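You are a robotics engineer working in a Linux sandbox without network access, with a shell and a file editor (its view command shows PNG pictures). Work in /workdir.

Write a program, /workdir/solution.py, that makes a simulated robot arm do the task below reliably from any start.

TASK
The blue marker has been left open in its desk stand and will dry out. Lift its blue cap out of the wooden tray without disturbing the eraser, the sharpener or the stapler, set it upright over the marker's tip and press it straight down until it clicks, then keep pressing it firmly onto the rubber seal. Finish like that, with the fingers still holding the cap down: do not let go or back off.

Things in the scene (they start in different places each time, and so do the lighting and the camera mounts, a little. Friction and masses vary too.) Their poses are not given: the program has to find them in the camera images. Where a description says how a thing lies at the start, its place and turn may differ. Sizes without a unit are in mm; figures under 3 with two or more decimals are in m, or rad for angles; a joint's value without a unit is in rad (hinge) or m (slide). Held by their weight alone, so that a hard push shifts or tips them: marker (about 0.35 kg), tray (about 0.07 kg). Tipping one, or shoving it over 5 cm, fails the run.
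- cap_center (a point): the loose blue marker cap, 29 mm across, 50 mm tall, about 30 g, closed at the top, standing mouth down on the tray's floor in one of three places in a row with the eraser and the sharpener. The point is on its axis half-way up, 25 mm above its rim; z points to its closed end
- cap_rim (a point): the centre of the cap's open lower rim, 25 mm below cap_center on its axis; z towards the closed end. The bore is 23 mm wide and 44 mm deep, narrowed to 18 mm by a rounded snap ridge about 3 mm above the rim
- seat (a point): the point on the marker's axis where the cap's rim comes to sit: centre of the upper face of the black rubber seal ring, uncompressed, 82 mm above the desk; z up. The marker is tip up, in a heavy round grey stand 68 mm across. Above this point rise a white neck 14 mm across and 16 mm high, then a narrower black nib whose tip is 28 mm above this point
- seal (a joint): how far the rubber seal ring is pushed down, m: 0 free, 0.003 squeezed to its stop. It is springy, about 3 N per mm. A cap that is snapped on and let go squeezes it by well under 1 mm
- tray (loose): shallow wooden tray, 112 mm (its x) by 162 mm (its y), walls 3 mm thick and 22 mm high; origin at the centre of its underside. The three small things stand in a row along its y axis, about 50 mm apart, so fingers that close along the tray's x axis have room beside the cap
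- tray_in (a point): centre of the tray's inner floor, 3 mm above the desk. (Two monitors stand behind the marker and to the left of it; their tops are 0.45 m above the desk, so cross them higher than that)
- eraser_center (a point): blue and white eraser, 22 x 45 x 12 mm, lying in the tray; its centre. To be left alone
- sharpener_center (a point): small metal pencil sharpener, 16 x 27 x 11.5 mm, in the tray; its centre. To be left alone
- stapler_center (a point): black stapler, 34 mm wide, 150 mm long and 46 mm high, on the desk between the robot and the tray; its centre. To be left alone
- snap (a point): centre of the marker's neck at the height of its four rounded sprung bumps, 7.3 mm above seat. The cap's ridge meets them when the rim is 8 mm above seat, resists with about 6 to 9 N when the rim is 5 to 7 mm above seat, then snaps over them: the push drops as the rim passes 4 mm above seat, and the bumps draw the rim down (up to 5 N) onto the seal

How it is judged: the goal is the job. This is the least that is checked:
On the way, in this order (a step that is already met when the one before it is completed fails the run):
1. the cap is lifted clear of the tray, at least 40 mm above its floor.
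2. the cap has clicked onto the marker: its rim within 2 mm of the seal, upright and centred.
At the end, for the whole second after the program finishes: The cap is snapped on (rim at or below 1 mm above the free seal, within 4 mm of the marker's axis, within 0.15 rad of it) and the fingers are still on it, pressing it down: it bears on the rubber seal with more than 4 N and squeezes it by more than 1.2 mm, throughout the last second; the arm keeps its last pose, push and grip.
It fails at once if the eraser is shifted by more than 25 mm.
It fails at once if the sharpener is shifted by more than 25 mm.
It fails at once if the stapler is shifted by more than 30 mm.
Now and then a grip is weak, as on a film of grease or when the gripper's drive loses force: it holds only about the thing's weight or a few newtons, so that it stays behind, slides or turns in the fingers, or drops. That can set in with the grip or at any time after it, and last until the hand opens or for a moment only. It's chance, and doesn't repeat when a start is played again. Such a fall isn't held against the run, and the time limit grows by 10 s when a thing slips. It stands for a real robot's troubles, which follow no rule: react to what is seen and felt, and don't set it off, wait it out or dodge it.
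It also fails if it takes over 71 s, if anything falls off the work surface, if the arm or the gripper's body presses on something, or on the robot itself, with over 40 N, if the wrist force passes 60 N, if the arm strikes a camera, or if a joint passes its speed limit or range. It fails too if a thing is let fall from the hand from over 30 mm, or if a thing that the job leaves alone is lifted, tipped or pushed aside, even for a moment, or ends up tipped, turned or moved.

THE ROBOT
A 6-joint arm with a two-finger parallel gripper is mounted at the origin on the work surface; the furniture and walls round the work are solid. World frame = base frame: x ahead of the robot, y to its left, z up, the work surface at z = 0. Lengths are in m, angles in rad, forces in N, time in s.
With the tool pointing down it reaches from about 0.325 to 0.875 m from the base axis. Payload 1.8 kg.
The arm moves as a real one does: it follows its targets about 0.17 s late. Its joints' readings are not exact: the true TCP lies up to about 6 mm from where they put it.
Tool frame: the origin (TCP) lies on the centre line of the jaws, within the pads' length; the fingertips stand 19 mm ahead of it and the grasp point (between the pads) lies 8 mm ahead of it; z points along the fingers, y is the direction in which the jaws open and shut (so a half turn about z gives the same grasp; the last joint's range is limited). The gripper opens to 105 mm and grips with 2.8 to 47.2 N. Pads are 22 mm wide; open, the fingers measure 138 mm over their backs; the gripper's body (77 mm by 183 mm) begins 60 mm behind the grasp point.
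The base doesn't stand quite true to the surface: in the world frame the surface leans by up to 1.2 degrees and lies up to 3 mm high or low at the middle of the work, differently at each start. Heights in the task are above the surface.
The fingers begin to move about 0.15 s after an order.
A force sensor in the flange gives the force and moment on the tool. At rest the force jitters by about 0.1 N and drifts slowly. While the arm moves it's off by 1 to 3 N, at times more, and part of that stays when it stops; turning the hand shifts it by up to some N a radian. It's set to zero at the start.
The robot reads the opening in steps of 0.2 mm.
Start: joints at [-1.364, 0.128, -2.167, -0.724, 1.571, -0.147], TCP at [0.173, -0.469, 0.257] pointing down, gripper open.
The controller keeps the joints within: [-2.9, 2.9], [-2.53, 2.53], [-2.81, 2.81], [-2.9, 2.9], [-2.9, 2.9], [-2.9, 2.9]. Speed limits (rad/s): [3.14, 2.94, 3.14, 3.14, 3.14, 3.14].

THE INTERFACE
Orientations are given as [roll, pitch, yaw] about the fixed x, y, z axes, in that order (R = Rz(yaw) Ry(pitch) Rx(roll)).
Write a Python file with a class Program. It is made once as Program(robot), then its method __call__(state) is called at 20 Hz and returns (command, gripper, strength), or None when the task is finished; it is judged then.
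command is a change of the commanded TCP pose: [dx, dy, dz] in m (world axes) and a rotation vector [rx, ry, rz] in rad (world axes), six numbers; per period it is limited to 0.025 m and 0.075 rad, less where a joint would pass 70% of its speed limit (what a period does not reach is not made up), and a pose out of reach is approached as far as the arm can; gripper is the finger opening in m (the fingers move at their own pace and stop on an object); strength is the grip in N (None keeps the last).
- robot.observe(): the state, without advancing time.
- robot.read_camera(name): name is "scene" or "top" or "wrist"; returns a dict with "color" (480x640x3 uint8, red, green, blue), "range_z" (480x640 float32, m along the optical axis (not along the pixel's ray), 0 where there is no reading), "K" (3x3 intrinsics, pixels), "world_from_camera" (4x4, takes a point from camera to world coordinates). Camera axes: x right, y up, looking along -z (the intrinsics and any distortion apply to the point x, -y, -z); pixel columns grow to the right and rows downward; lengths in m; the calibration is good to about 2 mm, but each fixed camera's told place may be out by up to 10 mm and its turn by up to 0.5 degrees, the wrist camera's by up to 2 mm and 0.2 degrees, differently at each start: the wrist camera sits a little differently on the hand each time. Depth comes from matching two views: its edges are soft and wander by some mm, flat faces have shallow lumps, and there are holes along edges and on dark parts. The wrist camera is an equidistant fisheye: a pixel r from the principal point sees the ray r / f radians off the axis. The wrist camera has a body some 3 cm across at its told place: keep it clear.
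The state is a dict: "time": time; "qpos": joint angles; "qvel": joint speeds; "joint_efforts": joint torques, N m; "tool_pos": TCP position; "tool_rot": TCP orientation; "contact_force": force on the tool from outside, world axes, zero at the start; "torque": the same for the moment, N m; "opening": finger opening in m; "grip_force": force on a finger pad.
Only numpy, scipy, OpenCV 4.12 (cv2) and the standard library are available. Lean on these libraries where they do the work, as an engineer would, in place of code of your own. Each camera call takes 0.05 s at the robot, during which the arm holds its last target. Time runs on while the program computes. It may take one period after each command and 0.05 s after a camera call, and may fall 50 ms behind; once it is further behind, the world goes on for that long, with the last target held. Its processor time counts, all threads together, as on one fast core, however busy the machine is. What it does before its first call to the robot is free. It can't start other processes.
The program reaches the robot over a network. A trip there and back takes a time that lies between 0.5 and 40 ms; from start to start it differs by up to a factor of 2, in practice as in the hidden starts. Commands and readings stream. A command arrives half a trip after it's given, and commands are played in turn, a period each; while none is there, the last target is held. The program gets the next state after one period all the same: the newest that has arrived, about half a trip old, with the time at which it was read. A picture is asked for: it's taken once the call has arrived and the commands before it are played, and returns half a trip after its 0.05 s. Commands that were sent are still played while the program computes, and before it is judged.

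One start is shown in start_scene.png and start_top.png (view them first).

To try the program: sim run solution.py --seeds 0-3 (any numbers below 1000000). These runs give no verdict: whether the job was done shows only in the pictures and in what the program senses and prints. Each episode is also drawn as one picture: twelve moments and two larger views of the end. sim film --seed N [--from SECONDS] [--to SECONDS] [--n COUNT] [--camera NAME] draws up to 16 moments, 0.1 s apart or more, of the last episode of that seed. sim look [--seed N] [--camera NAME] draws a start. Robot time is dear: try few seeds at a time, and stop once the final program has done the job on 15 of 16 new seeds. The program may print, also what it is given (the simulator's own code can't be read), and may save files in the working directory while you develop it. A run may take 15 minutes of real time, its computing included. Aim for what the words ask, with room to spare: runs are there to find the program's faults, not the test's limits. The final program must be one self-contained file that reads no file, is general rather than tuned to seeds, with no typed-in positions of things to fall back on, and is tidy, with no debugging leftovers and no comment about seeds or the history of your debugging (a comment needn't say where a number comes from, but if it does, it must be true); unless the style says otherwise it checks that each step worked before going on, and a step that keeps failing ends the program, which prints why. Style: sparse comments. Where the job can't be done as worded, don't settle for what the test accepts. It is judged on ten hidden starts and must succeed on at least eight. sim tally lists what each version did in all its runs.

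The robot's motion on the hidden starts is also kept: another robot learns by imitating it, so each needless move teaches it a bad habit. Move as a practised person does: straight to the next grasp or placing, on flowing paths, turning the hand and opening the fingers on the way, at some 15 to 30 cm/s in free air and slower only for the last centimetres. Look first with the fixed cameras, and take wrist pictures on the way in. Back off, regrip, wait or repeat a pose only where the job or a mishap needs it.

View /workdir/start_scene.png

View /workdir/start_top.png

```bash
cd /workdir; ls -la; sim --help; sim run --help; sim look --help; sim film --help; nproc; python3 -V
```

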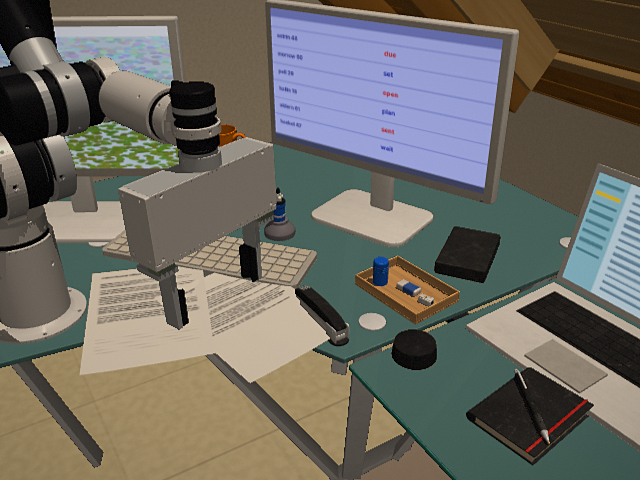

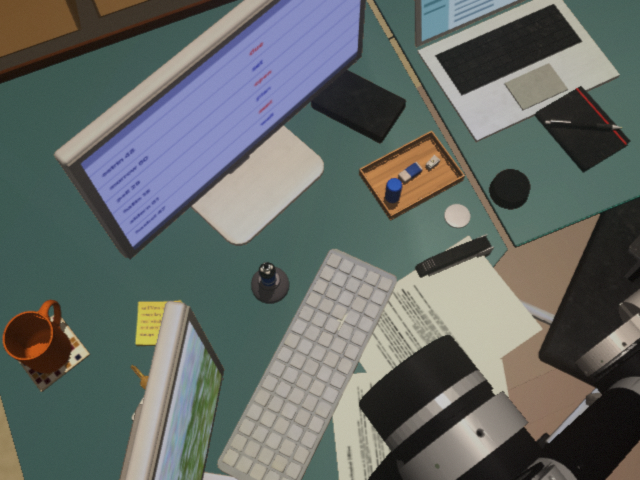

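```text
total 936
drwxr-xr-x  3 agent agent   4096 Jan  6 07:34 .
drwxr-xr-x 23 root  root    4096 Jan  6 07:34 ..
drwxr-xr-x  2 agent agent   4096 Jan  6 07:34 pics
-rw-r--r--  1 agent agent 476564 Jan  1  1970 start_scene.png
-rw-r--r--  1 agent agent 466789 Jan  1  1970 start_top.png
usage: sim [-h] {run,look,film,tally} ...

positional arguments:
  {run,look,film,tally}

options:
  -h, --help            show this help message and exit
usage: sim run [-h] [--seeds SEEDS] [--film] program

positional arguments:
  program

options:
  -h, --help     show this help message and exit
  --seeds SEEDS
  --film
usage: sim look [-h] [--seed SEED] [--camera CAMERA]

options:
  -h, --help       show this help message and exit
  --seed SEED
  --camera CAMERA
usage: sim film [-h] [--seed SEED] [--from START] [--to STOP] [--n N]
                [--camera CAMERA]

options:
  -h, --help       show this help message and exit
  --seed SEED
  --from START
  --to STOP
  --n N
  --camera CAMERA
4
Python 3.13.15
```

```bash
cd /workdir; mkdir -p d; cat > probe.py <<'E'
import numpy as np, pickle, os, time
class Program:
    def __init__(s, robot):
        s.r=robot
    def __call__(s, st):
        d={'st':st}
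        for n in ('scene','top','wrist'):
            d[n]=s.r.read_camera(n)
        n=len(os.listdir('/workdir/d'))
        pickle.dump(d,open(f'/workdir/d/p{n}_{os.getpid()}.pkl','wb'))
        np.set_printoptions(precision=4,suppress=True)
        print(st)
        for n in ('scene','top','wrist'):
            print(n,d[n].keys(),d[n]['K'],d[n]['world_from_camera'])
        return None
E
sim run probe.py --seeds 0-5; ls d pics
```

```text
seed 0: ran (1.53 s)
  peaks (forces smoothed over 0.04 s; joint_speed as a share of its limit): {'wrist_N': 0.01, 'joint_speed': 0.0}
  printed:
    {'time': 0.0, 'qpos': array([-1.3637,  0.1288, -2.1679, -0.7237,  1.5708, -0.1467]), 'qvel': array([ 0.0019, -0.0009, -0.0037, -0.0008, -0.003 , -0.0002]), 'joint_efforts': array([ -0.0544, -24.868 ,  19.454 ,  -3.3494,  -0.0141,   0.0196]), 'tool_pos': array([ 0.1731, -0.4685,  0.2566]), 'tool_rot': array([-3.1413,  0.0021, -1.217 ]), 'contact_force': array([0., 0., 0.]), 'torque': array([-0.0001, -0.001 ,  0.0006]), 'grip_force': 0.0, 'opening': 0.105324}
    scene dict_keys(['color', 'range_z', 'K', 'world_from_camera']) [[651.5003   0.     319.4037]
     [  0.     651.5003 228.7588]
     [  0.       0.       1.    ]] [[ 0.8544  0.262  -0.4488 -0.0716]
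     [-0.5183  0.3663 -0.7728 -1.0931]
     [-0.0381  0.8929  0.4487  0.6597]
     [ 0.      0.      0.      1.    ]]
    top dict_keys(['color', 'range_z', 'K', 'world_from_camera']) [[771.104    0.     323.2334]
     [  0.     771.104  253.3551]
     [  0.       0.       1.    ]] [[-0.4409  0.8309 -0.3395  0.0793]
     [-0.8975 -0.411   0.1598  0.13  ]
     [-0.0067  0.3751  0.9269  1.3039]
     [ 0.      0.      0.      1.    ]]
    wrist dict_keys(['color', 'range_z', 'K', 'world_from_camera']) [[371.6483   0.     316.9296]
     [  0.     371.6483 236.225 ]
     [  0.       0.       1.    ]] [[-0.938   0.3344  0.091   0.2013]
     [-0.3466 -0.9044 -0.249  -0.5345]
     [-0.001  -0.2652  0.9642  0.3929]
     [ 0.      0.      0.      1.    ]]
seed 1: ran (1.57 s)
  peaks (forces smoothed over 0.04 s; joint_speed as a share of its limit): {'wrist_N': 0.01, 'joint_speed': 0.0}
  printed:
    {'time': 0.0, 'qpos': array([-1.3637,  0.1288, -2.1679, -0.7238,  1.5708, -0.1467]), 'qvel': array([-0.0006,  0.0009, -0.0031,  0.0004,  0.0043,  0.003 ]), 'joint_efforts': array([  0.3166, -16.4783,  12.7938,  -3.3354,   0.056 ,   0.0461]), 'tool_pos': array([ 0.1731, -0.4685,  0.2566]), 'tool_rot': array([-3.1413,  0.0021, -1.217 ]), 'contact_force': array([0., 0., 0.]), 'torque': array([0.0113, 0.0075, 0.0043]), 'grip_force': 0.0, 'opening': 0.105324}
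    scene dict_keys(['color', 'range_z', 'K', 'world_from_camera']) [[651.5003   0.     319.4037]
     [  0.     651.5003 228.7588]
     [  0.       0.       1.    ]] [[ 0.8567  0.2527 -0.4497 -0.0428]
     [-0.5155  0.3912 -0.7624 -1.0654]
     [-0.0168  0.8849  0.4654  0.677 ]
     [ 0.      0.      0.      1.    ]]
    top dict_keys(['color', 'range_z', 'K', 'world_from_camera']) [[771.104    0.     323.2334]
     [  0.     771.104  253.3551]
     [  0.       0.       1.    ]] [[-0.5009  0.8109 -0.3028  0.0951]
     [-0.8655 -0.47    0.1732  0.1368]
     [-0.0018  0.3488  0.9372  1.2976]
     [ 0.      0.      0.      1.    ]]
    wrist dict_keys(['color', 'range_z', 'K', 'world_from_camera']) [[371.6483   0.     316.9296]
     [  0.     371.6483 236.225 ]
     [  0.       0.       1.    ]] [[-0.938   0.3344  0.091   0.2012]
     [-0.3466 -0.9044 -0.249  -0.5345]
     [-0.001  -0.2652  0.9642  0.3929]
     [ 0.      0.      0.      1.    ]]
seed 2: ran (1.52 s)
  peaks (forces smoothed over 0.04 s; joint_speed as a share of its limit): {'wrist_N': 0.01, 'joint_speed': 0.0}
  printed:
    {'time': 0.0, 'qpos': array([-1.3637,  0.1288, -2.1679, -0.7237,  1.5708, -0.1467]), 'qvel': array([-0.0013, -0.0016,  0.0024,  0.0015,  0.0026, -0.0029]), 'joint_efforts': array([ -0.1359, -16.3009,  12.8616,  -3.3522,  -0.0134,  -0.0357]), 'tool_pos': array([ 0.1731, -0.4685,  0.2566]), 'tool_rot': array([-3.1413,  0.0021, -1.217 ]), 'contact_force': array([0., 0., 0.]), 'torque': array([-0.0002,  0.0016,  0.0012]), 'grip_force': 0.0, 'opening': 0.105324}
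    scene dict_keys(['color', 'range_z', 'K', 'world_from_camera']) [[651.5003   0.     319.4037]
     [  0.     651.5003 228.7588]
     [  0.       0.       1.    ]] [[ 0.8603  0.2306 -0.4546 -0.0802]
     [-0.5098  0.3864 -0.7686 -1.0919]
     [-0.0016  0.893   0.45    0.656 ]
     [ 0.      0.      0.      1.    ]]
    top dict_keys(['color', 'range_z', 'K', 'world_from_camera']) [[771.104    0.     323.2334]
     [  0.     771.104  253.3551]
     [  0.       0.       1.    ]] [[-0.4643  0.8183 -0.3389  0.0588]
     [-0.8852 -0.4409  0.1483  0.1075]
     [-0.0281  0.3688  0.9291  1.3249]
     [ 0.      0.      0.      1.    ]]
    wrist dict_keys(['color', 'range_z', 'K', 'world_from_camera']) [[371.6483   0.     316.9296]
     [  0.     371.6483 236.225 ]
     [  0.       0.       1.    ]] [[-0.938   0.3344  0.091   0.2012]
     [-0.3466 -0.9044 -0.249  -0.5345]
     [-0.001  -0.2652  0.9642  0.3929]
     [ 0.      0.      0.      1.    ]]
seed 3: ran (1.57 s)
  peaks (forces smoothed over 0.04 s; joint_speed as a share of its limit): {'wrist_N': 0.01, 'joint_speed': 0.0}
  printed:
    {'time': 0.0, 'qpos': array([-1.3637,  0.1288, -2.1679, -0.7237,  1.5708, -0.1467]), 'qvel': array([-0.0019,  0.0019,  0.0006,  0.0021, -0.0008, -0.0024]), 'joint_efforts': array([ -0.3456, -16.6088,  12.7486,  -3.2869,  -0.0025,  -0.0075]), 'tool_pos': array([ 0.1732, -0.4685,  0.2566]), 'tool_rot': array([-3.1412,  0.0021, -1.217 ]), 'contact_force': array([0., 0., 0.]), 'torque': array([-0.0089,  0.0014,  0.0068]), 'grip_force': 0.0, 'opening': 0.105324}
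    scene dict_keys(['color', 'range_z', 'K', 'world_from_camera']) [[651.5003   0.     319.4037]
     [  0.     651.5003 228.7588]
     [  0.       0.       1.    ]] [[ 0.8716  0.1876 -0.4529 -0.0802]
     [-0.4886  0.4067 -0.7719 -1.074 ]
     [ 0.0394  0.8941  0.4461  0.6574]
     [ 0.      0.      0.      1.    ]]
    top dict_keys(['color', 'range_z', 'K', 'world_from_camera']) [[771.104    0.     323.2334]
     [  0.     771.104  253.3551]
     [  0.       0.       1.    ]] [[-0.4503  0.8242 -0.3434  0.0521]
     [-0.8928 -0.4209  0.1605  0.1182]
     [-0.0123  0.3789  0.9254  1.3082]
     [ 0.      0.      0.      1.    ]]
    wrist dict_keys(['color', 'range_z', 'K', 'world_from_camera']) [[371.6483   0.     316.9296]
     [  0.     371.6483 236.225 ]
     [  0.       0.       1.    ]] [[-0.938   0.3344  0.091   0.2013]
     [-0.3466 -0.9044 -0.2491 -0.5345]
     [-0.001  -0.2652  0.9642  0.3929]
     [ 0.      0.      0.      1.    ]]
seed 4: ran (1.56 s)
  peaks (forces smoothed over 0.04 s; joint_speed as a share of its limit): {'wrist_N': 0.01, 'joint_speed': 0.0}
  printed:
    {'time': 0.0, 'qpos': array([-1.3637,  0.1288, -2.1679, -0.7237,  1.5708, -0.1467]), 'qvel': array([-0.0007,  0.0009, -0.0013, -0.0017, -0.0016,  0.0006]), 'joint_efforts': array([  0.2479, -25.3993,  12.7269,  -3.3217,  -0.0416,  -0.027 ]), 'tool_pos': array([ 0.1731, -0.4685,  0.2566]), 'tool_rot': array([-3.1413,  0.0022, -1.217 ]), 'contact_force': array([0., 0., 0.]), 'torque': array([ 0.0016, -0.003 ,  0.0138]), 'grip_force': 0.0, 'opening': 0.105324}
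    scene dict_keys(['color', 'range_z', 'K', 'world_from_camera']) [[651.5003   0.     319.4037]
     [  0.     651.5003 228.7588]
     [  0.       0.       1.    ]] [[ 0.8589  0.2566 -0.4432 -0.0527]
     [-0.5121  0.4191 -0.7498 -1.0581]
     [-0.0066  0.8709  0.4914  0.705 ]
     [ 0.      0.      0.      1.    ]]
    top dict_keys(['color', 'range_z', 'K', 'world_from_camera']) [[771.104    0.     323.2334]
     [  0.     771.104  253.3551]
     [  0.       0.       1.    ]] [[-0.4804  0.8128 -0.3295  0.0918]
     [-0.8771 -0.4455  0.1797  0.1375]
     [-0.0008  0.3753  0.9269  1.2929]
     [ 0.      0.      0.      1.    ]]
    wrist dict_keys(['color', 'range_z', 'K', 'world_from_camera']) [[371.6483   0.     316.9296]
     [  0.     371.6483 236.225 ]
     [  0.       0.       1.    ]] [[-0.938   0.3344  0.091   0.2012]
     [-0.3466 -0.9044 -0.2491 -0.5345]
     [-0.001  -0.2652  0.9642  0.3929]
     [ 0.      0.      0.      1.    ]]
seed 5: ran (1.52 s)
  peaks (forces smoothed over 0.04 s; joint_speed as a share of its limit): {'wrist_N': 0.01, 'joint_speed': 0.0}
  printed:
    {'time': 0.0, 'qpos': array([-1.3637,  0.1288, -2.1679, -0.7238,  1.5708, -0.1467]), 'qvel': array([ 0.0012,  0.004 , -0.0024, -0.0033,  0.0009, -0.0001]), 'joint_efforts': array([ -0.1124, -24.9126,  19.4664,  -3.3125,  -0.0683,   0.0228]), 'tool_pos': array([ 0.1731, -0.4685,  0.2566]), 'tool_rot': array([-3.1413,  0.0021, -1.217 ]), 'contact_force': array([0., 0., 0.]), 'torque': array([-0.0133, -0.0047, -0.0011]), 'grip_force': 0.0, 'opening': 0.105324}
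    scene dict_keys(['color', 'range_z', 'K', 'world_from_camera']) [[651.5003   0.     319.4037]
     [  0.     651.5003 228.7588]
     [  0.       0.       1.    ]] [[ 0.8502  0.246  -0.4655 -0.0628]
     [-0.526   0.3587 -0.7711 -1.0668]
     [-0.0227  0.9005  0.4344  0.6502]
     [ 0.      0.      0.      1.    ]]
    top dict_keys(['color', 'range_z', 'K', 'world_from_camera']) [[771.104    0.     323.2334]
     [  0.     771.104  253.3551]
     [  0.       0.       1.    ]] [[-0.455   0.8207 -0.3457  0.0528]
     [-0.8903 -0.4282  0.1552  0.1098]
     [-0.0206  0.3784  0.9254  1.3198]
     [ 0.      0.      0.      1.    ]]
    wrist dict_keys(['color', 'range_z', 'K', 'world_from_camera']) [[371.6483   0.     316.9296]
     [  0.     371.6483 236.225 ]
     [  0.       0.       1.    ]] [[-0.938   0.3344  0.091   0.2012]
     [-0.3466 -0.9044 -0.249  -0.5345]
     [-0.001  -0.2652  0.9642  0.3929]
     [ 0.      0.      0.      1.    ]]
6 run
d:
p0_865.pkl
p1_869.pkl
p2_867.pkl
p3_868.pkl
p4_907.pkl
p5_905.pkl

pics:
```

```bash
cd /workdir; cat > v.py <<'E'
import numpy as np,pickle,glob,cv2
fs=sorted(glob.glob('d/p*.pkl'))
D=[pickle.load(open(f,'rb')) for f in fs]
for n in ('scene','top'):
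    im=[d[n]['color'][...,::-1] for d in D]
    cv2.imwrite(f'{n}.png',np.vstack([np.hstack(im[:3]),np.hstack(im[3:6])]))
d=D[0]
def cloud(c):
    K=c['K'];v,u=np.mgrid[:480,:640];z=c['range_z']
    p=np.stack([(u-K[0,2])/K[0,0]*z,-(v-K[1,2])/K[1,1]*z,-z],-1)
    T=c['world_from_camera'];return p@T[:3,:3].T+T[:3,3]
o=[]
for n in('scene','top'):
    P=cloud(d[n]);h=cv2.applyColorMap(np.clip((P[...,2]+.02)/.14*255,0,255).astype('u1'),cv2.COLORMAP_TURBO);h[d[n]['range_z']==0]=0
    o.append(h)
w=d['wrist'];h=cv2.applyColorMap(np.clip(w['range_z']/.6*255,0,255).astype('u1'),cv2.COLORMAP_TURBO);h[w['range_z']==0]=0
cv2.imwrite('h.png',np.vstack([np.hstack(o),np.hstack([w['color'][...,::-1],h])]))
E
python3 v.py
```

View /workdir/top.png

View /workdir/scene.png

View /workdir/h.png

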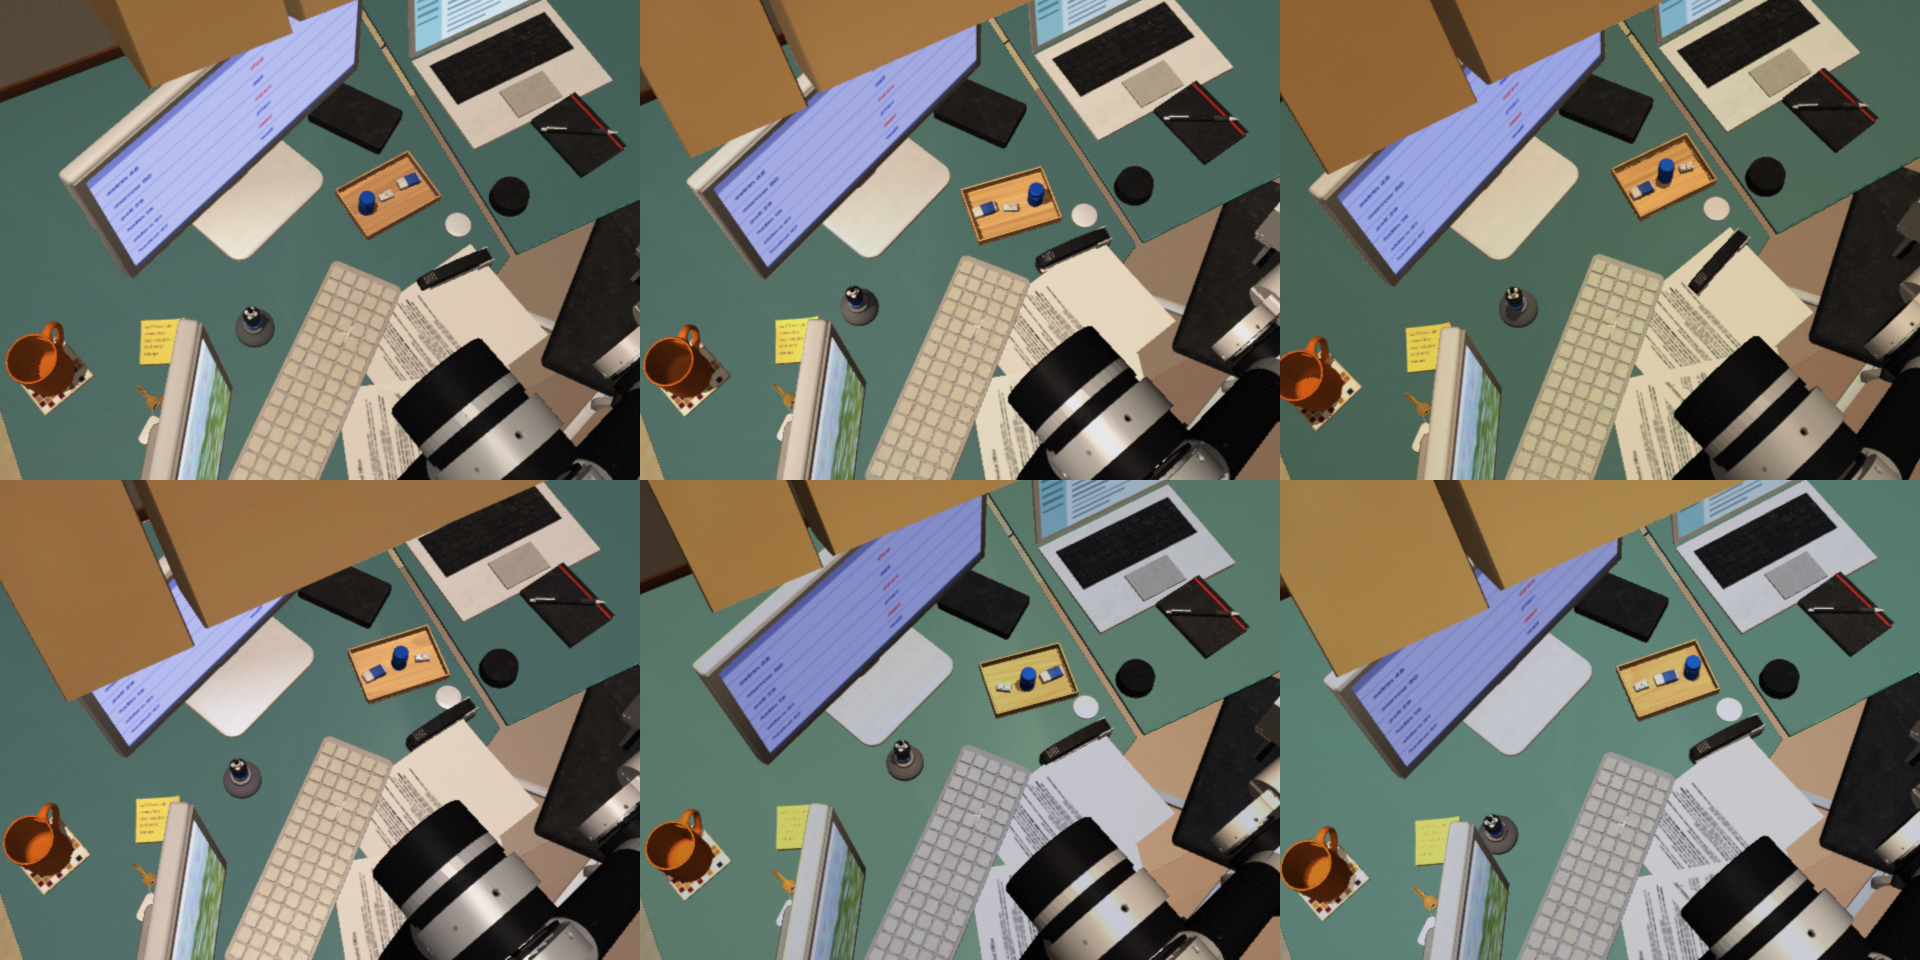

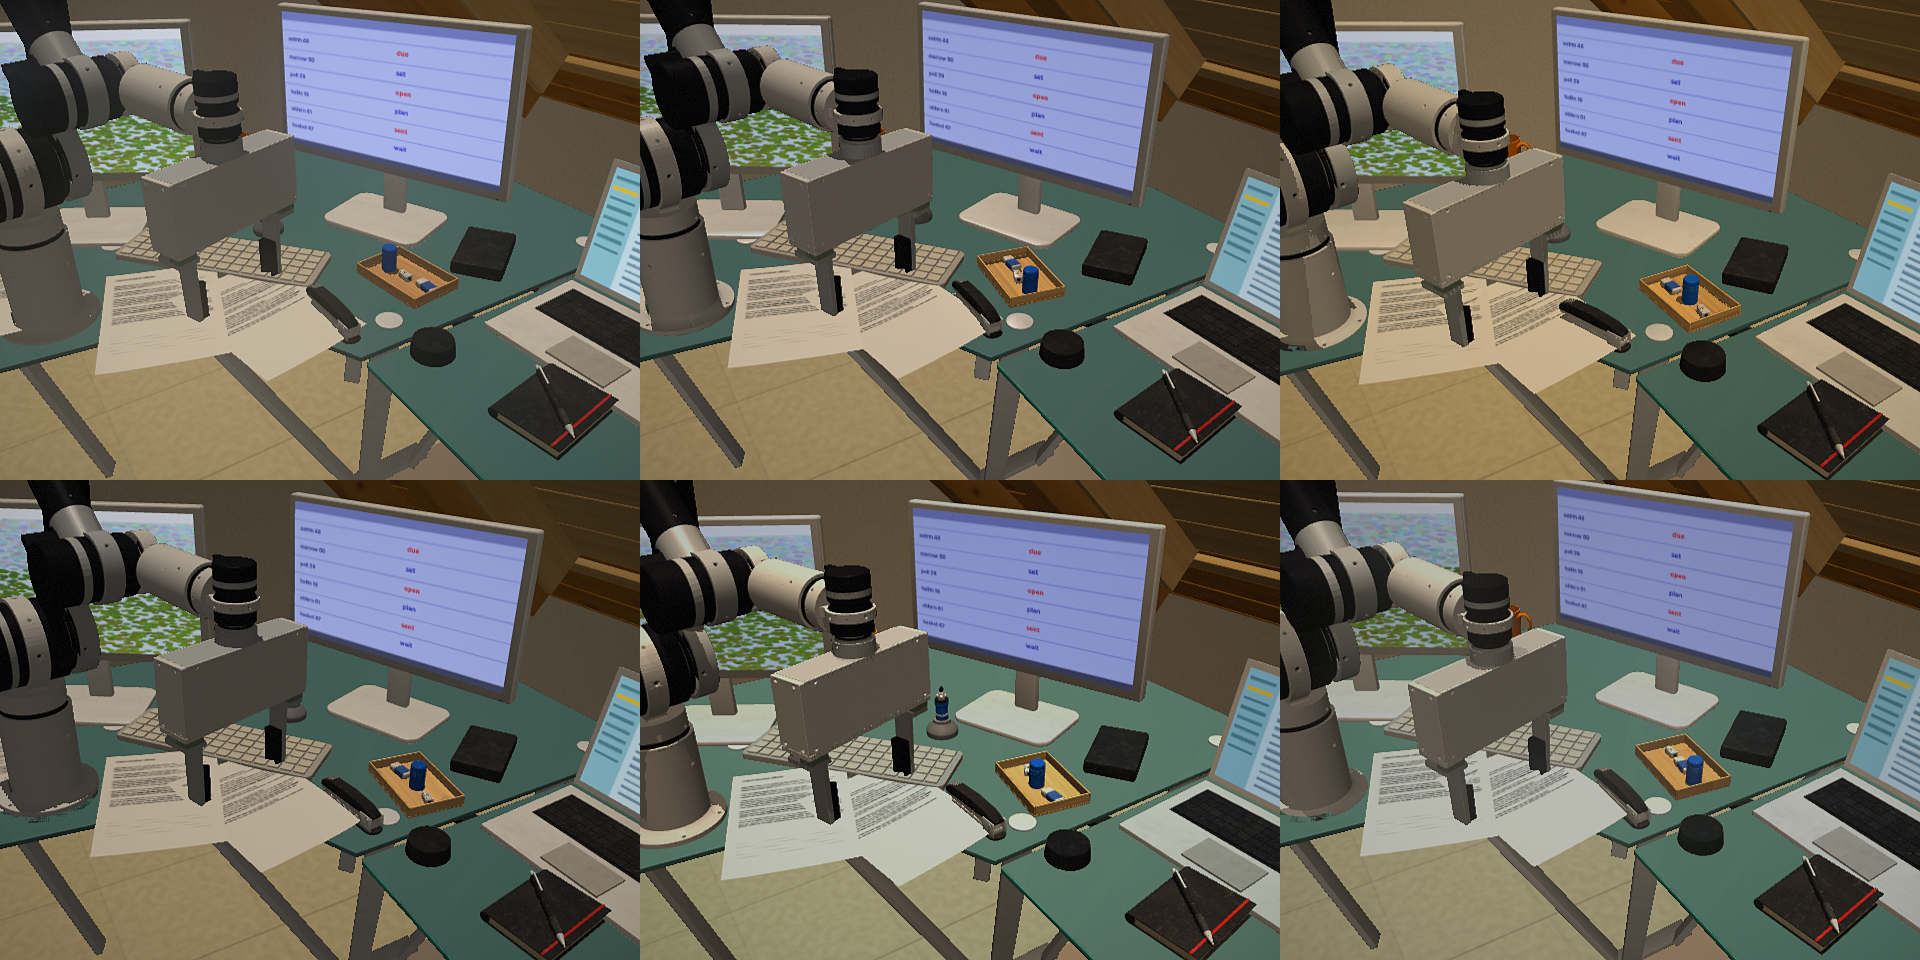

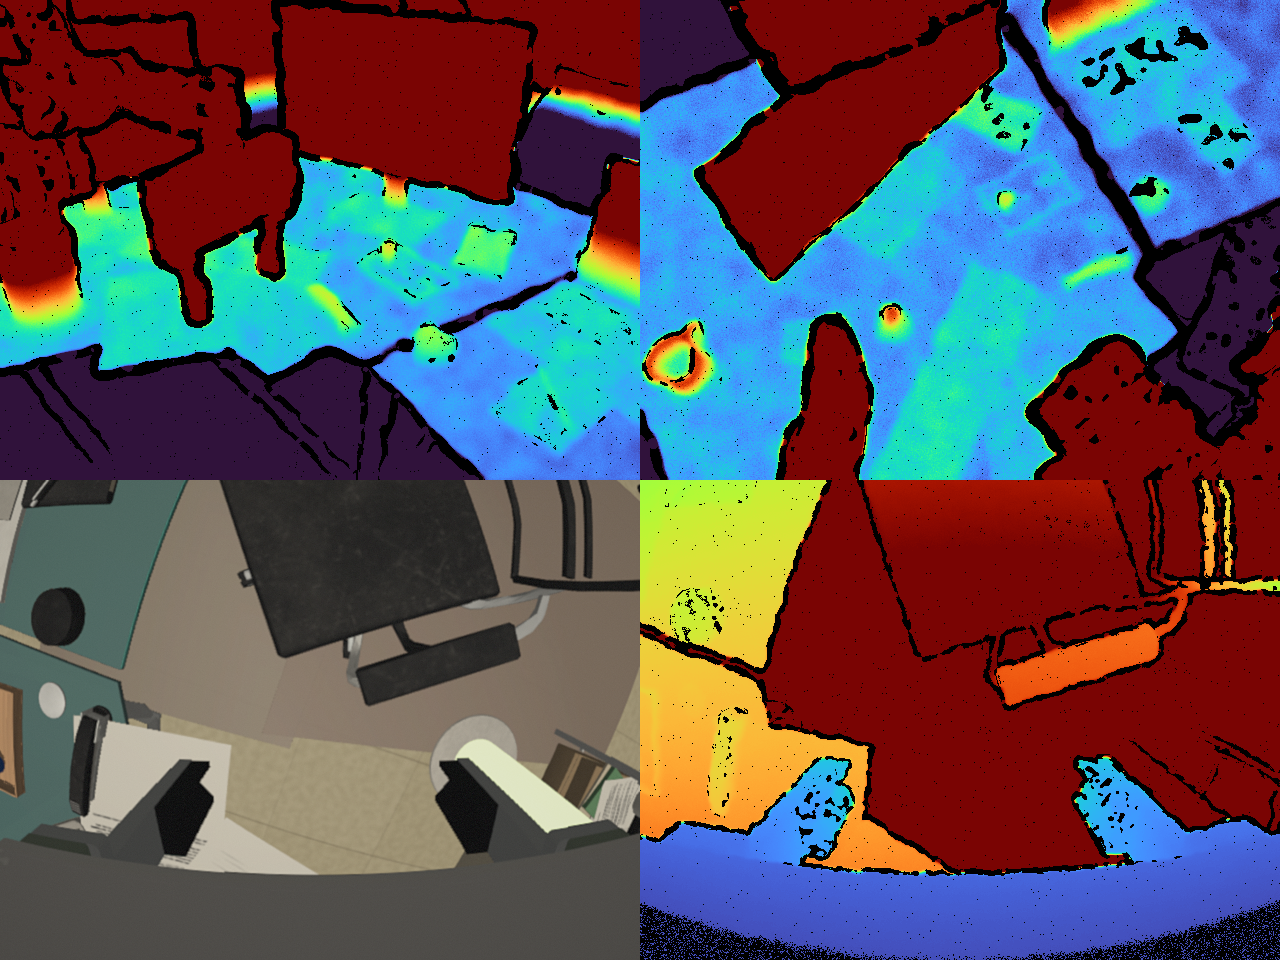

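```bash
cd /workdir; cat > v2.py <<'E'
import numpy as np,pickle,glob,cv2
from scipy.spatial.transform import Rotation as R
np.set_printoptions(precision=4,suppress=True)
fs=sorted(glob.glob('d/p*.pkl'))
D=[pickle.load(open(f,'rb')) for f in fs]
def cloud(c):
    K=c['K'];v,u=np.mgrid[:480,:640];z=c['range_z']
    p=np.stack([(u-K[0,2])/K[0,0]*z,-(v-K[1,2])/K[1,1]*z,-z],-1)
    T=c['world_from_camera'];return p@T[:3,:3].T+T[:3,3]
o=[]
for d in D:
    im=np.zeros((600,600,3),'u1')
    for n in('scene','top'):
        P=cloud(d[n]);m=(d[n]['range_z']>0)&(P[...,2]<.5)&(P[...,2]>-.05);p=P[m];c=d[n]['color'][m][:,::-1].copy()
        c[p[:,2]>.15]=(0,0,255)
        i=np.argsort(p[:,2]);p=p[i];c=c[i]
        r=((0.9-p[:,0])*600).astype(int);u=((0.5-p[:,1])*600).astype(int);k=(r>=0)&(r<600)&(u>=0)&(u<600)
        im[r[k],u[k]]=c[k]
    for g in range(0,600,60): im[g,::3]=255;im[::3,g]=255
    o.append(im)
cv2.imwrite('h.png',np.vstack([np.hstack(o[:3]),np.hstack(o[3:6])]))
d=D[0];T=np.eye(4);T[:3,:3]=R.from_euler('xyz',d['st']['tool_rot']).as_matrix();T[:3,3]=d['st']['tool_pos']
print(np.linalg.inv(T)@d['wrist']['world_from_camera'])
o=[]
for d in D:
    c=d['top']['color'][...,::-1]
    o.append(np.vstack([cv2.resize(c[240:370,180:310],None,fx=2.4,fy=2.4,interpolation=cv2.INTER_CUBIC),cv2.resize(c[125:255,315:445],None,fx=2.4,fy=2.4,interpolation=cv2.INTER_CUBIC)]))
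cv2.imwrite('z.png',np.hstack(o))
E
python3 v2.py
```

View /workdir/h.png

View /workdir/z.png

```text
[[ 0.0001  0.9648  0.2631  0.0714]
 [ 1.     -0.0002  0.0006 -0.0036]
 [ 0.0006  0.2631 -0.9648 -0.1364]
 [ 0.      0.      0.      1.    ]]
```

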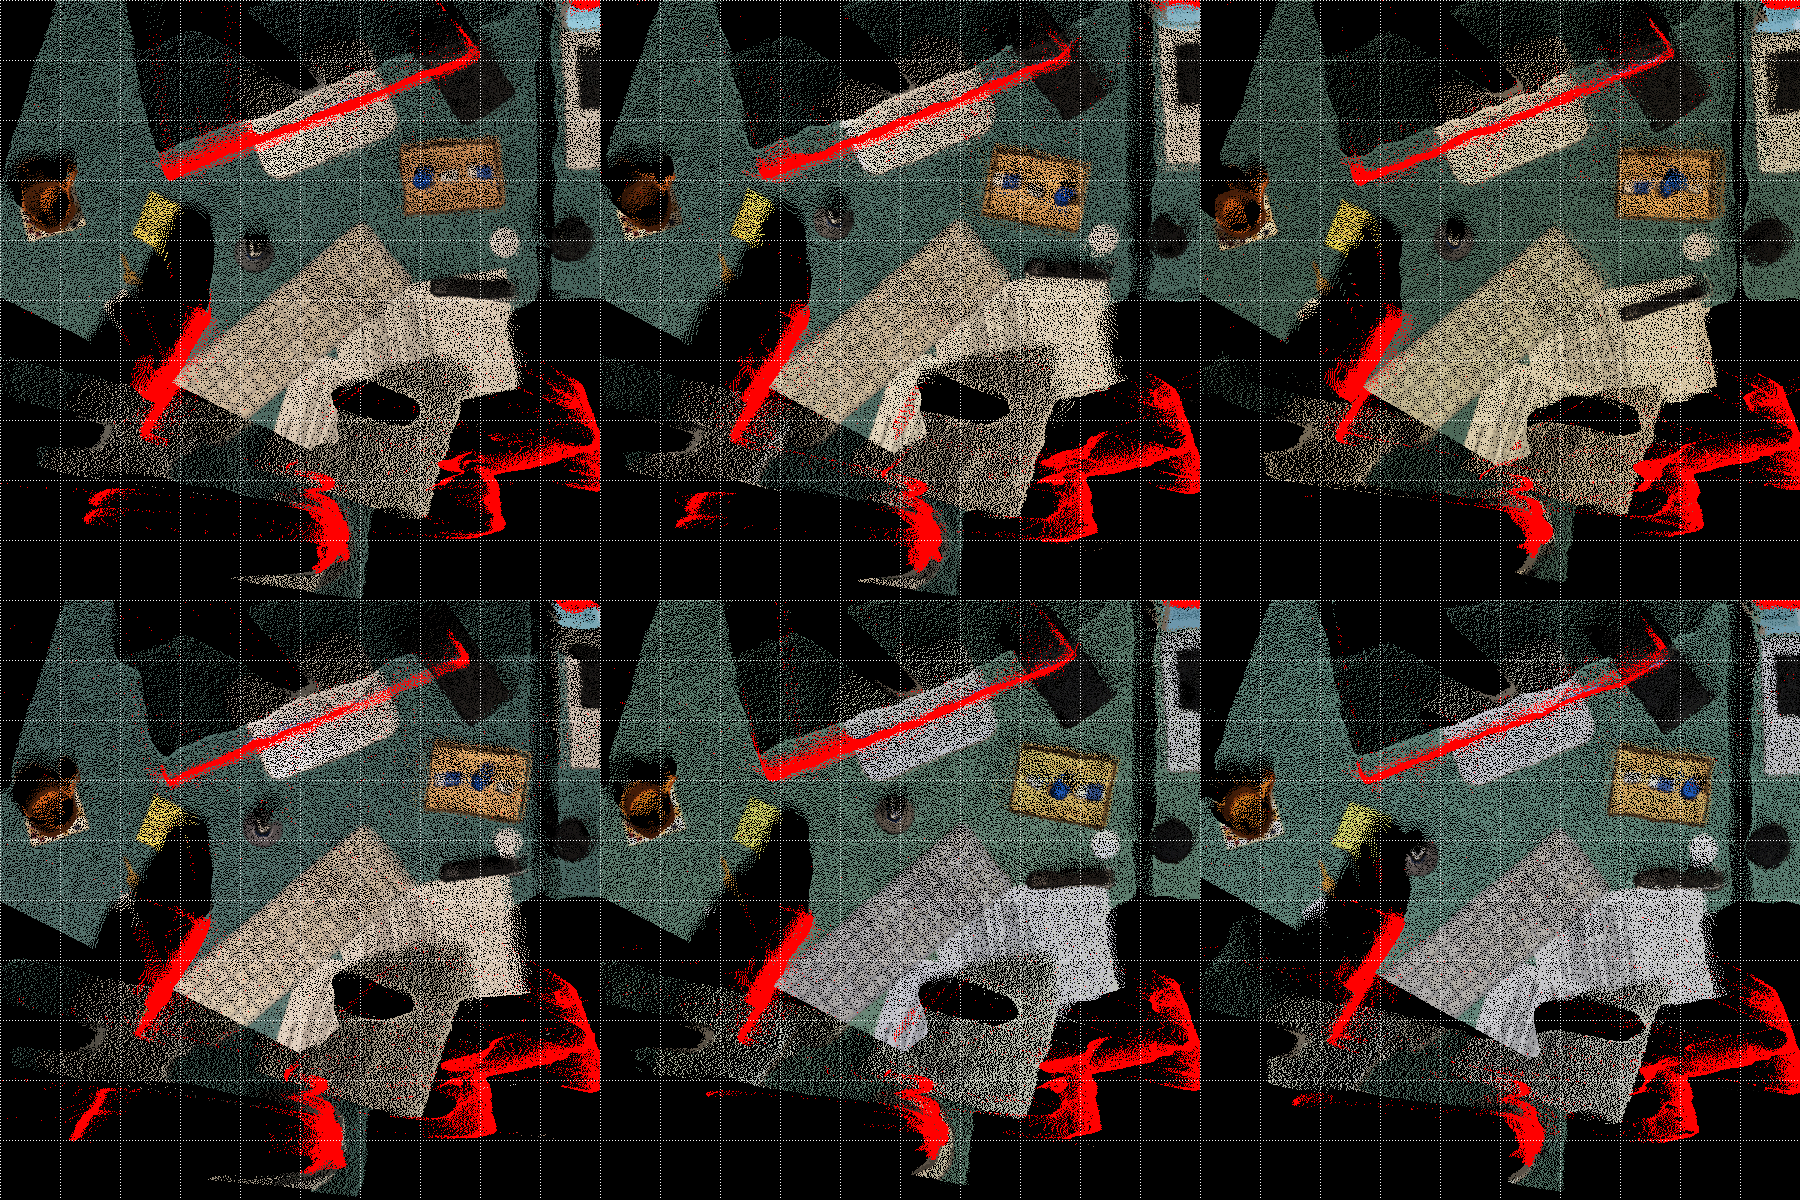

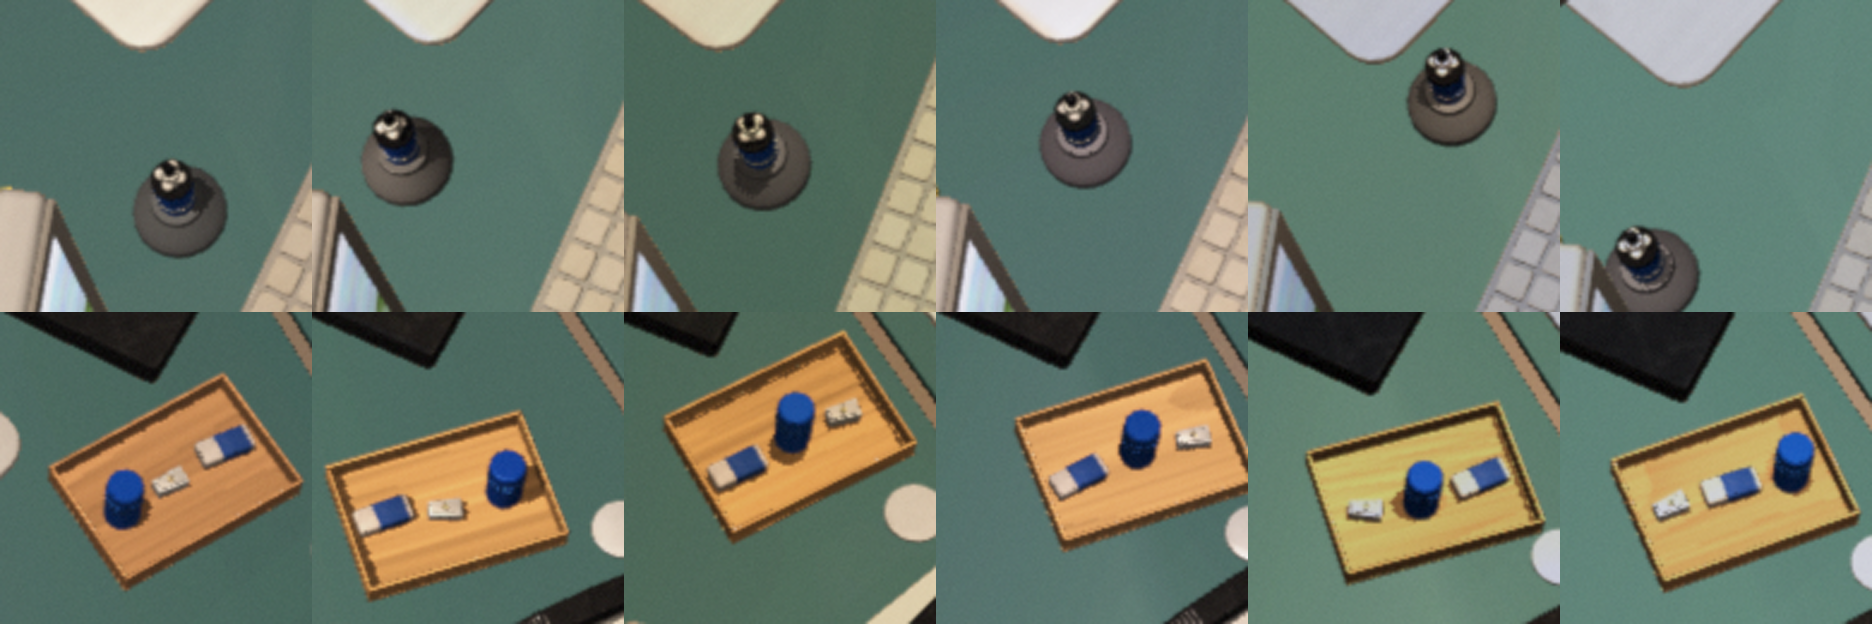

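```bash
cd /workdir; cat > v3.py <<'E'
import numpy as np,pickle,glob,cv2
np.set_printoptions(precision=4,suppress=True)
fs=sorted(glob.glob('d/p*.pkl'))
D=[pickle.load(open(f,'rb')) for f in fs]
def cloud(c):
    K=c['K'];v,u=np.mgrid[:480,:640];z=c['range_z']
    p=np.stack([(u-K[0,2])/K[0,0]*z,-(v-K[1,2])/K[1,1]*z,-z],-1)
    T=c['world_from_camera'];return p@T[:3,:3].T+T[:3,3]
for d in D:
  for n in('top','scene'):
    c=d[n];P=cloud(c);ok=c['range_z']>0
    r=np.hypot(P[...,0],P[...,1])
    p=P[ok&(abs(P[...,2])<.04)&(r>.3)&(r<.9)][::10]
    A=np.c_[p[:,:2],np.ones(len(p))];w=np.ones(len(p),bool)
    for t in(.012,.008,.005,.004,.004,.004):
        k=np.linalg.lstsq(A[w],p[w,2],rcond=None)[0];e=p[:,2]-A@k;w=(e<t)&(e>-2*t)
    H=P[...,2]-P[...,:2]@k[:2]-k[2]
    print(n,k,e[w].std())
    hsv=cv2.cvtColor(c['color'],cv2.COLOR_RGB2HSV)
    m=cv2.inRange(hsv,(100,150,25),(125,255,255))
    N,L,S,C=cv2.connectedComponentsWithStats(m)
    for i in range(1,N):
        q=(L==i)&ok
        if S[i,4]>12 and q.sum()>3 and np.median(H[q])<.15: print('   ',S[i,4],np.median(P[q],0),np.percentile(H[q],[10,50,90]),np.median(hsv[q],0))
    m=(ok&(H>.055)&(H<.14)).astype('u1')
    N,L,S,C=cv2.connectedComponentsWithStats(m)
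    for i in range(1,N):
        q=(L==i)
        if 60<S[i,4]<600 and abs(np.median(P[q],0)[1]-.08)<.12 and n=='top': print('   T',S[i,4],np.median(P[q],0),np.percentile(H[q],[10,50,90]))
E
python3 v3.py
```

```text
top [-0.0088  0.0109  0.0109] 0.002825110868893398
    89 [ 0.6106 -0.3072  0.0167] [0.0106 0.0144 0.0181] [111. 162. 121.]
    286 [ 0.5946 -0.2004  0.0427] [0.0162 0.0394 0.0535] [110. 214. 112.]
    41 [0.4706 0.0768 0.0647] [0.051  0.0571 0.0641] [110. 196.  55.]
   T 250 [0.4776 0.0759 0.0822] [0.0603 0.0747 0.0893]
   T 78 [0.3059 0.1959 0.1207] [0.0835 0.1104 0.1363]
scene [-0.0215  0.0232  0.0294] 0.002712166464349527
    78 [ 0.5932 -0.2081  0.0617] [0.0447 0.0499 0.0537] [109. 185. 145.]
    17 [ 0.5832 -0.2019  0.0243] [0.0057 0.0121 0.0213] [110. 169.  71.]
    16 [ 0.6085 -0.3192  0.0276] [0.0143 0.0185 0.0201] [110.  160.5 117.5]
top [-0.0017  0.0169  0.0037] 0.0027912642656383753
    273 [ 0.569  -0.2686  0.0393] [0.0234 0.0412 0.0522] [110.  214.  125.5]
    91 [ 0.5951 -0.1849  0.0139] [0.0107 0.0144 0.0176] [111. 160. 125.]
    42 [0.5246 0.1088 0.0655] [0.0527 0.0607 0.0691] [111.  197.5  44.5]
   T 292 [0.5315 0.1066 0.0806] [0.0595 0.076  0.0908]
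scene [-0.0097  0.0279  0.0109] 0.00258868150608607
    65 [ 0.5786 -0.177   0.0154] [0.0075 0.0153 0.0187] [109. 171. 113.]
    372 [ 0.5547 -0.2712  0.0305] [0.0159 0.0323 0.0514] [108. 229.  69.]
top [-0.025   0.0047  0.0081] 0.002737288864248651
    279 [ 0.5863 -0.2766  0.0296] [0.0129 0.0376 0.0517] [109. 207.  77.]
    66 [ 0.5837 -0.2358  0.0042] [0.0072 0.0118 0.0163] [110. 156. 113.]
    42 [0.4887 0.0788 0.0597] [0.0536 0.0635 0.075 ] [109. 197.  49.]
   T 162 [0.4949 0.0751 0.0725] [0.0589 0.0765 0.0921]
scene [-0.0308  0.008   0.0225] 0.0025150095620223825
    426 [ 0.5933 -0.3046  0.0307] [0.0104 0.0288 0.0453] [106. 224.  82.]
    62 [ 0.5896 -0.2466  0.0129] [0.0064 0.0107 0.0142] [108. 168. 105.]
top [ 0.013  -0.0024 -0.0079] 0.002727609627450229
    267 [ 0.5944 -0.2968  0.0341] [0.0124 0.0333 0.0517] [110. 212. 107.]
    95 [ 0.6004 -0.2542  0.0081] [0.0042 0.0074 0.0126] [111. 163. 133.]
    42 [0.5095 0.0629 0.0657] [0.0624 0.0671 0.0711] [110. 198.  45.]
   T 347 [0.6275 0.161  0.1262] [0.1052 0.1262 0.1377]
   T 367 [0.5178 0.0614 0.0726] [0.0591 0.0739 0.09  ]
scene [ 0.0111  0.0084 -0.0108] 0.0025699779019225577
    416 [ 0.5899 -0.2918  0.0198] [0.0078 0.0265 0.0459] [108. 231.  51.]
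    86 [ 0.5962 -0.2355  0.0017] [0.0038 0.0077 0.0107] [109. 173. 109.]
top [-0.0047  0.017  -0.0058] 0.0027679869021551857
    69 [ 0.5747 -0.3264 -0.0015] [0.0041 0.0127 0.016 ] [110. 157. 141.]
    259 [ 0.5756 -0.2626  0.0252] [0.0186 0.0382 0.0505] [109. 212.  75.]
    39 [0.5334 0.0108 0.0563] [0.0585 0.0644 0.0697] [110. 209.  35.]
   T 214 [0.5396 0.0093 0.0651] [0.0599 0.0733 0.089 ]
   T 62 [0.371  0.1539 0.0979] [0.0628 0.1028 0.133 ]
   T 63 [0.2965 0.1963 0.1194] [0.1052 0.1231 0.1369]
scene [-0.0149  0.0222  0.0108] 0.00263549422625612
    133 [0.5392 0.012  0.0551] [0.0233 0.052  0.0667] [108. 234.  62.]
    35 [0.5342 0.0061 0.0365] [0.0282 0.0336 0.0381] [108.5 255.   62. ]
    417 [ 0.5789 -0.2693  0.0245] [0.0099 0.0282 0.0467] [107. 230.  69.]
    79 [ 0.5736 -0.3217  0.008 ] [0.0081 0.0129 0.0153] [109. 167. 136.]
top [-0.0224 -0.0049  0.0041] 0.0028421082152743984
    283 [ 0.5777 -0.3136  0.0289] [0.0116 0.0363 0.0498] [109. 215. 127.]
    98 [ 0.5903 -0.2739  0.0056] [0.0094 0.0135 0.0176] [110. 162. 152.]
    37 [0.4648 0.1373 0.0509] [0.0495 0.0579 0.0674] [110. 205.  47.]
   T 250 [0.4716 0.1394 0.0666] [0.057  0.0738 0.0888]
scene [-0.0257 -0.0004  0.0168] 0.002700170852380623
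    308 [ 0.5819 -0.3176  0.0367] [0.0141 0.0349 0.0508] [108. 170.  76.]
```

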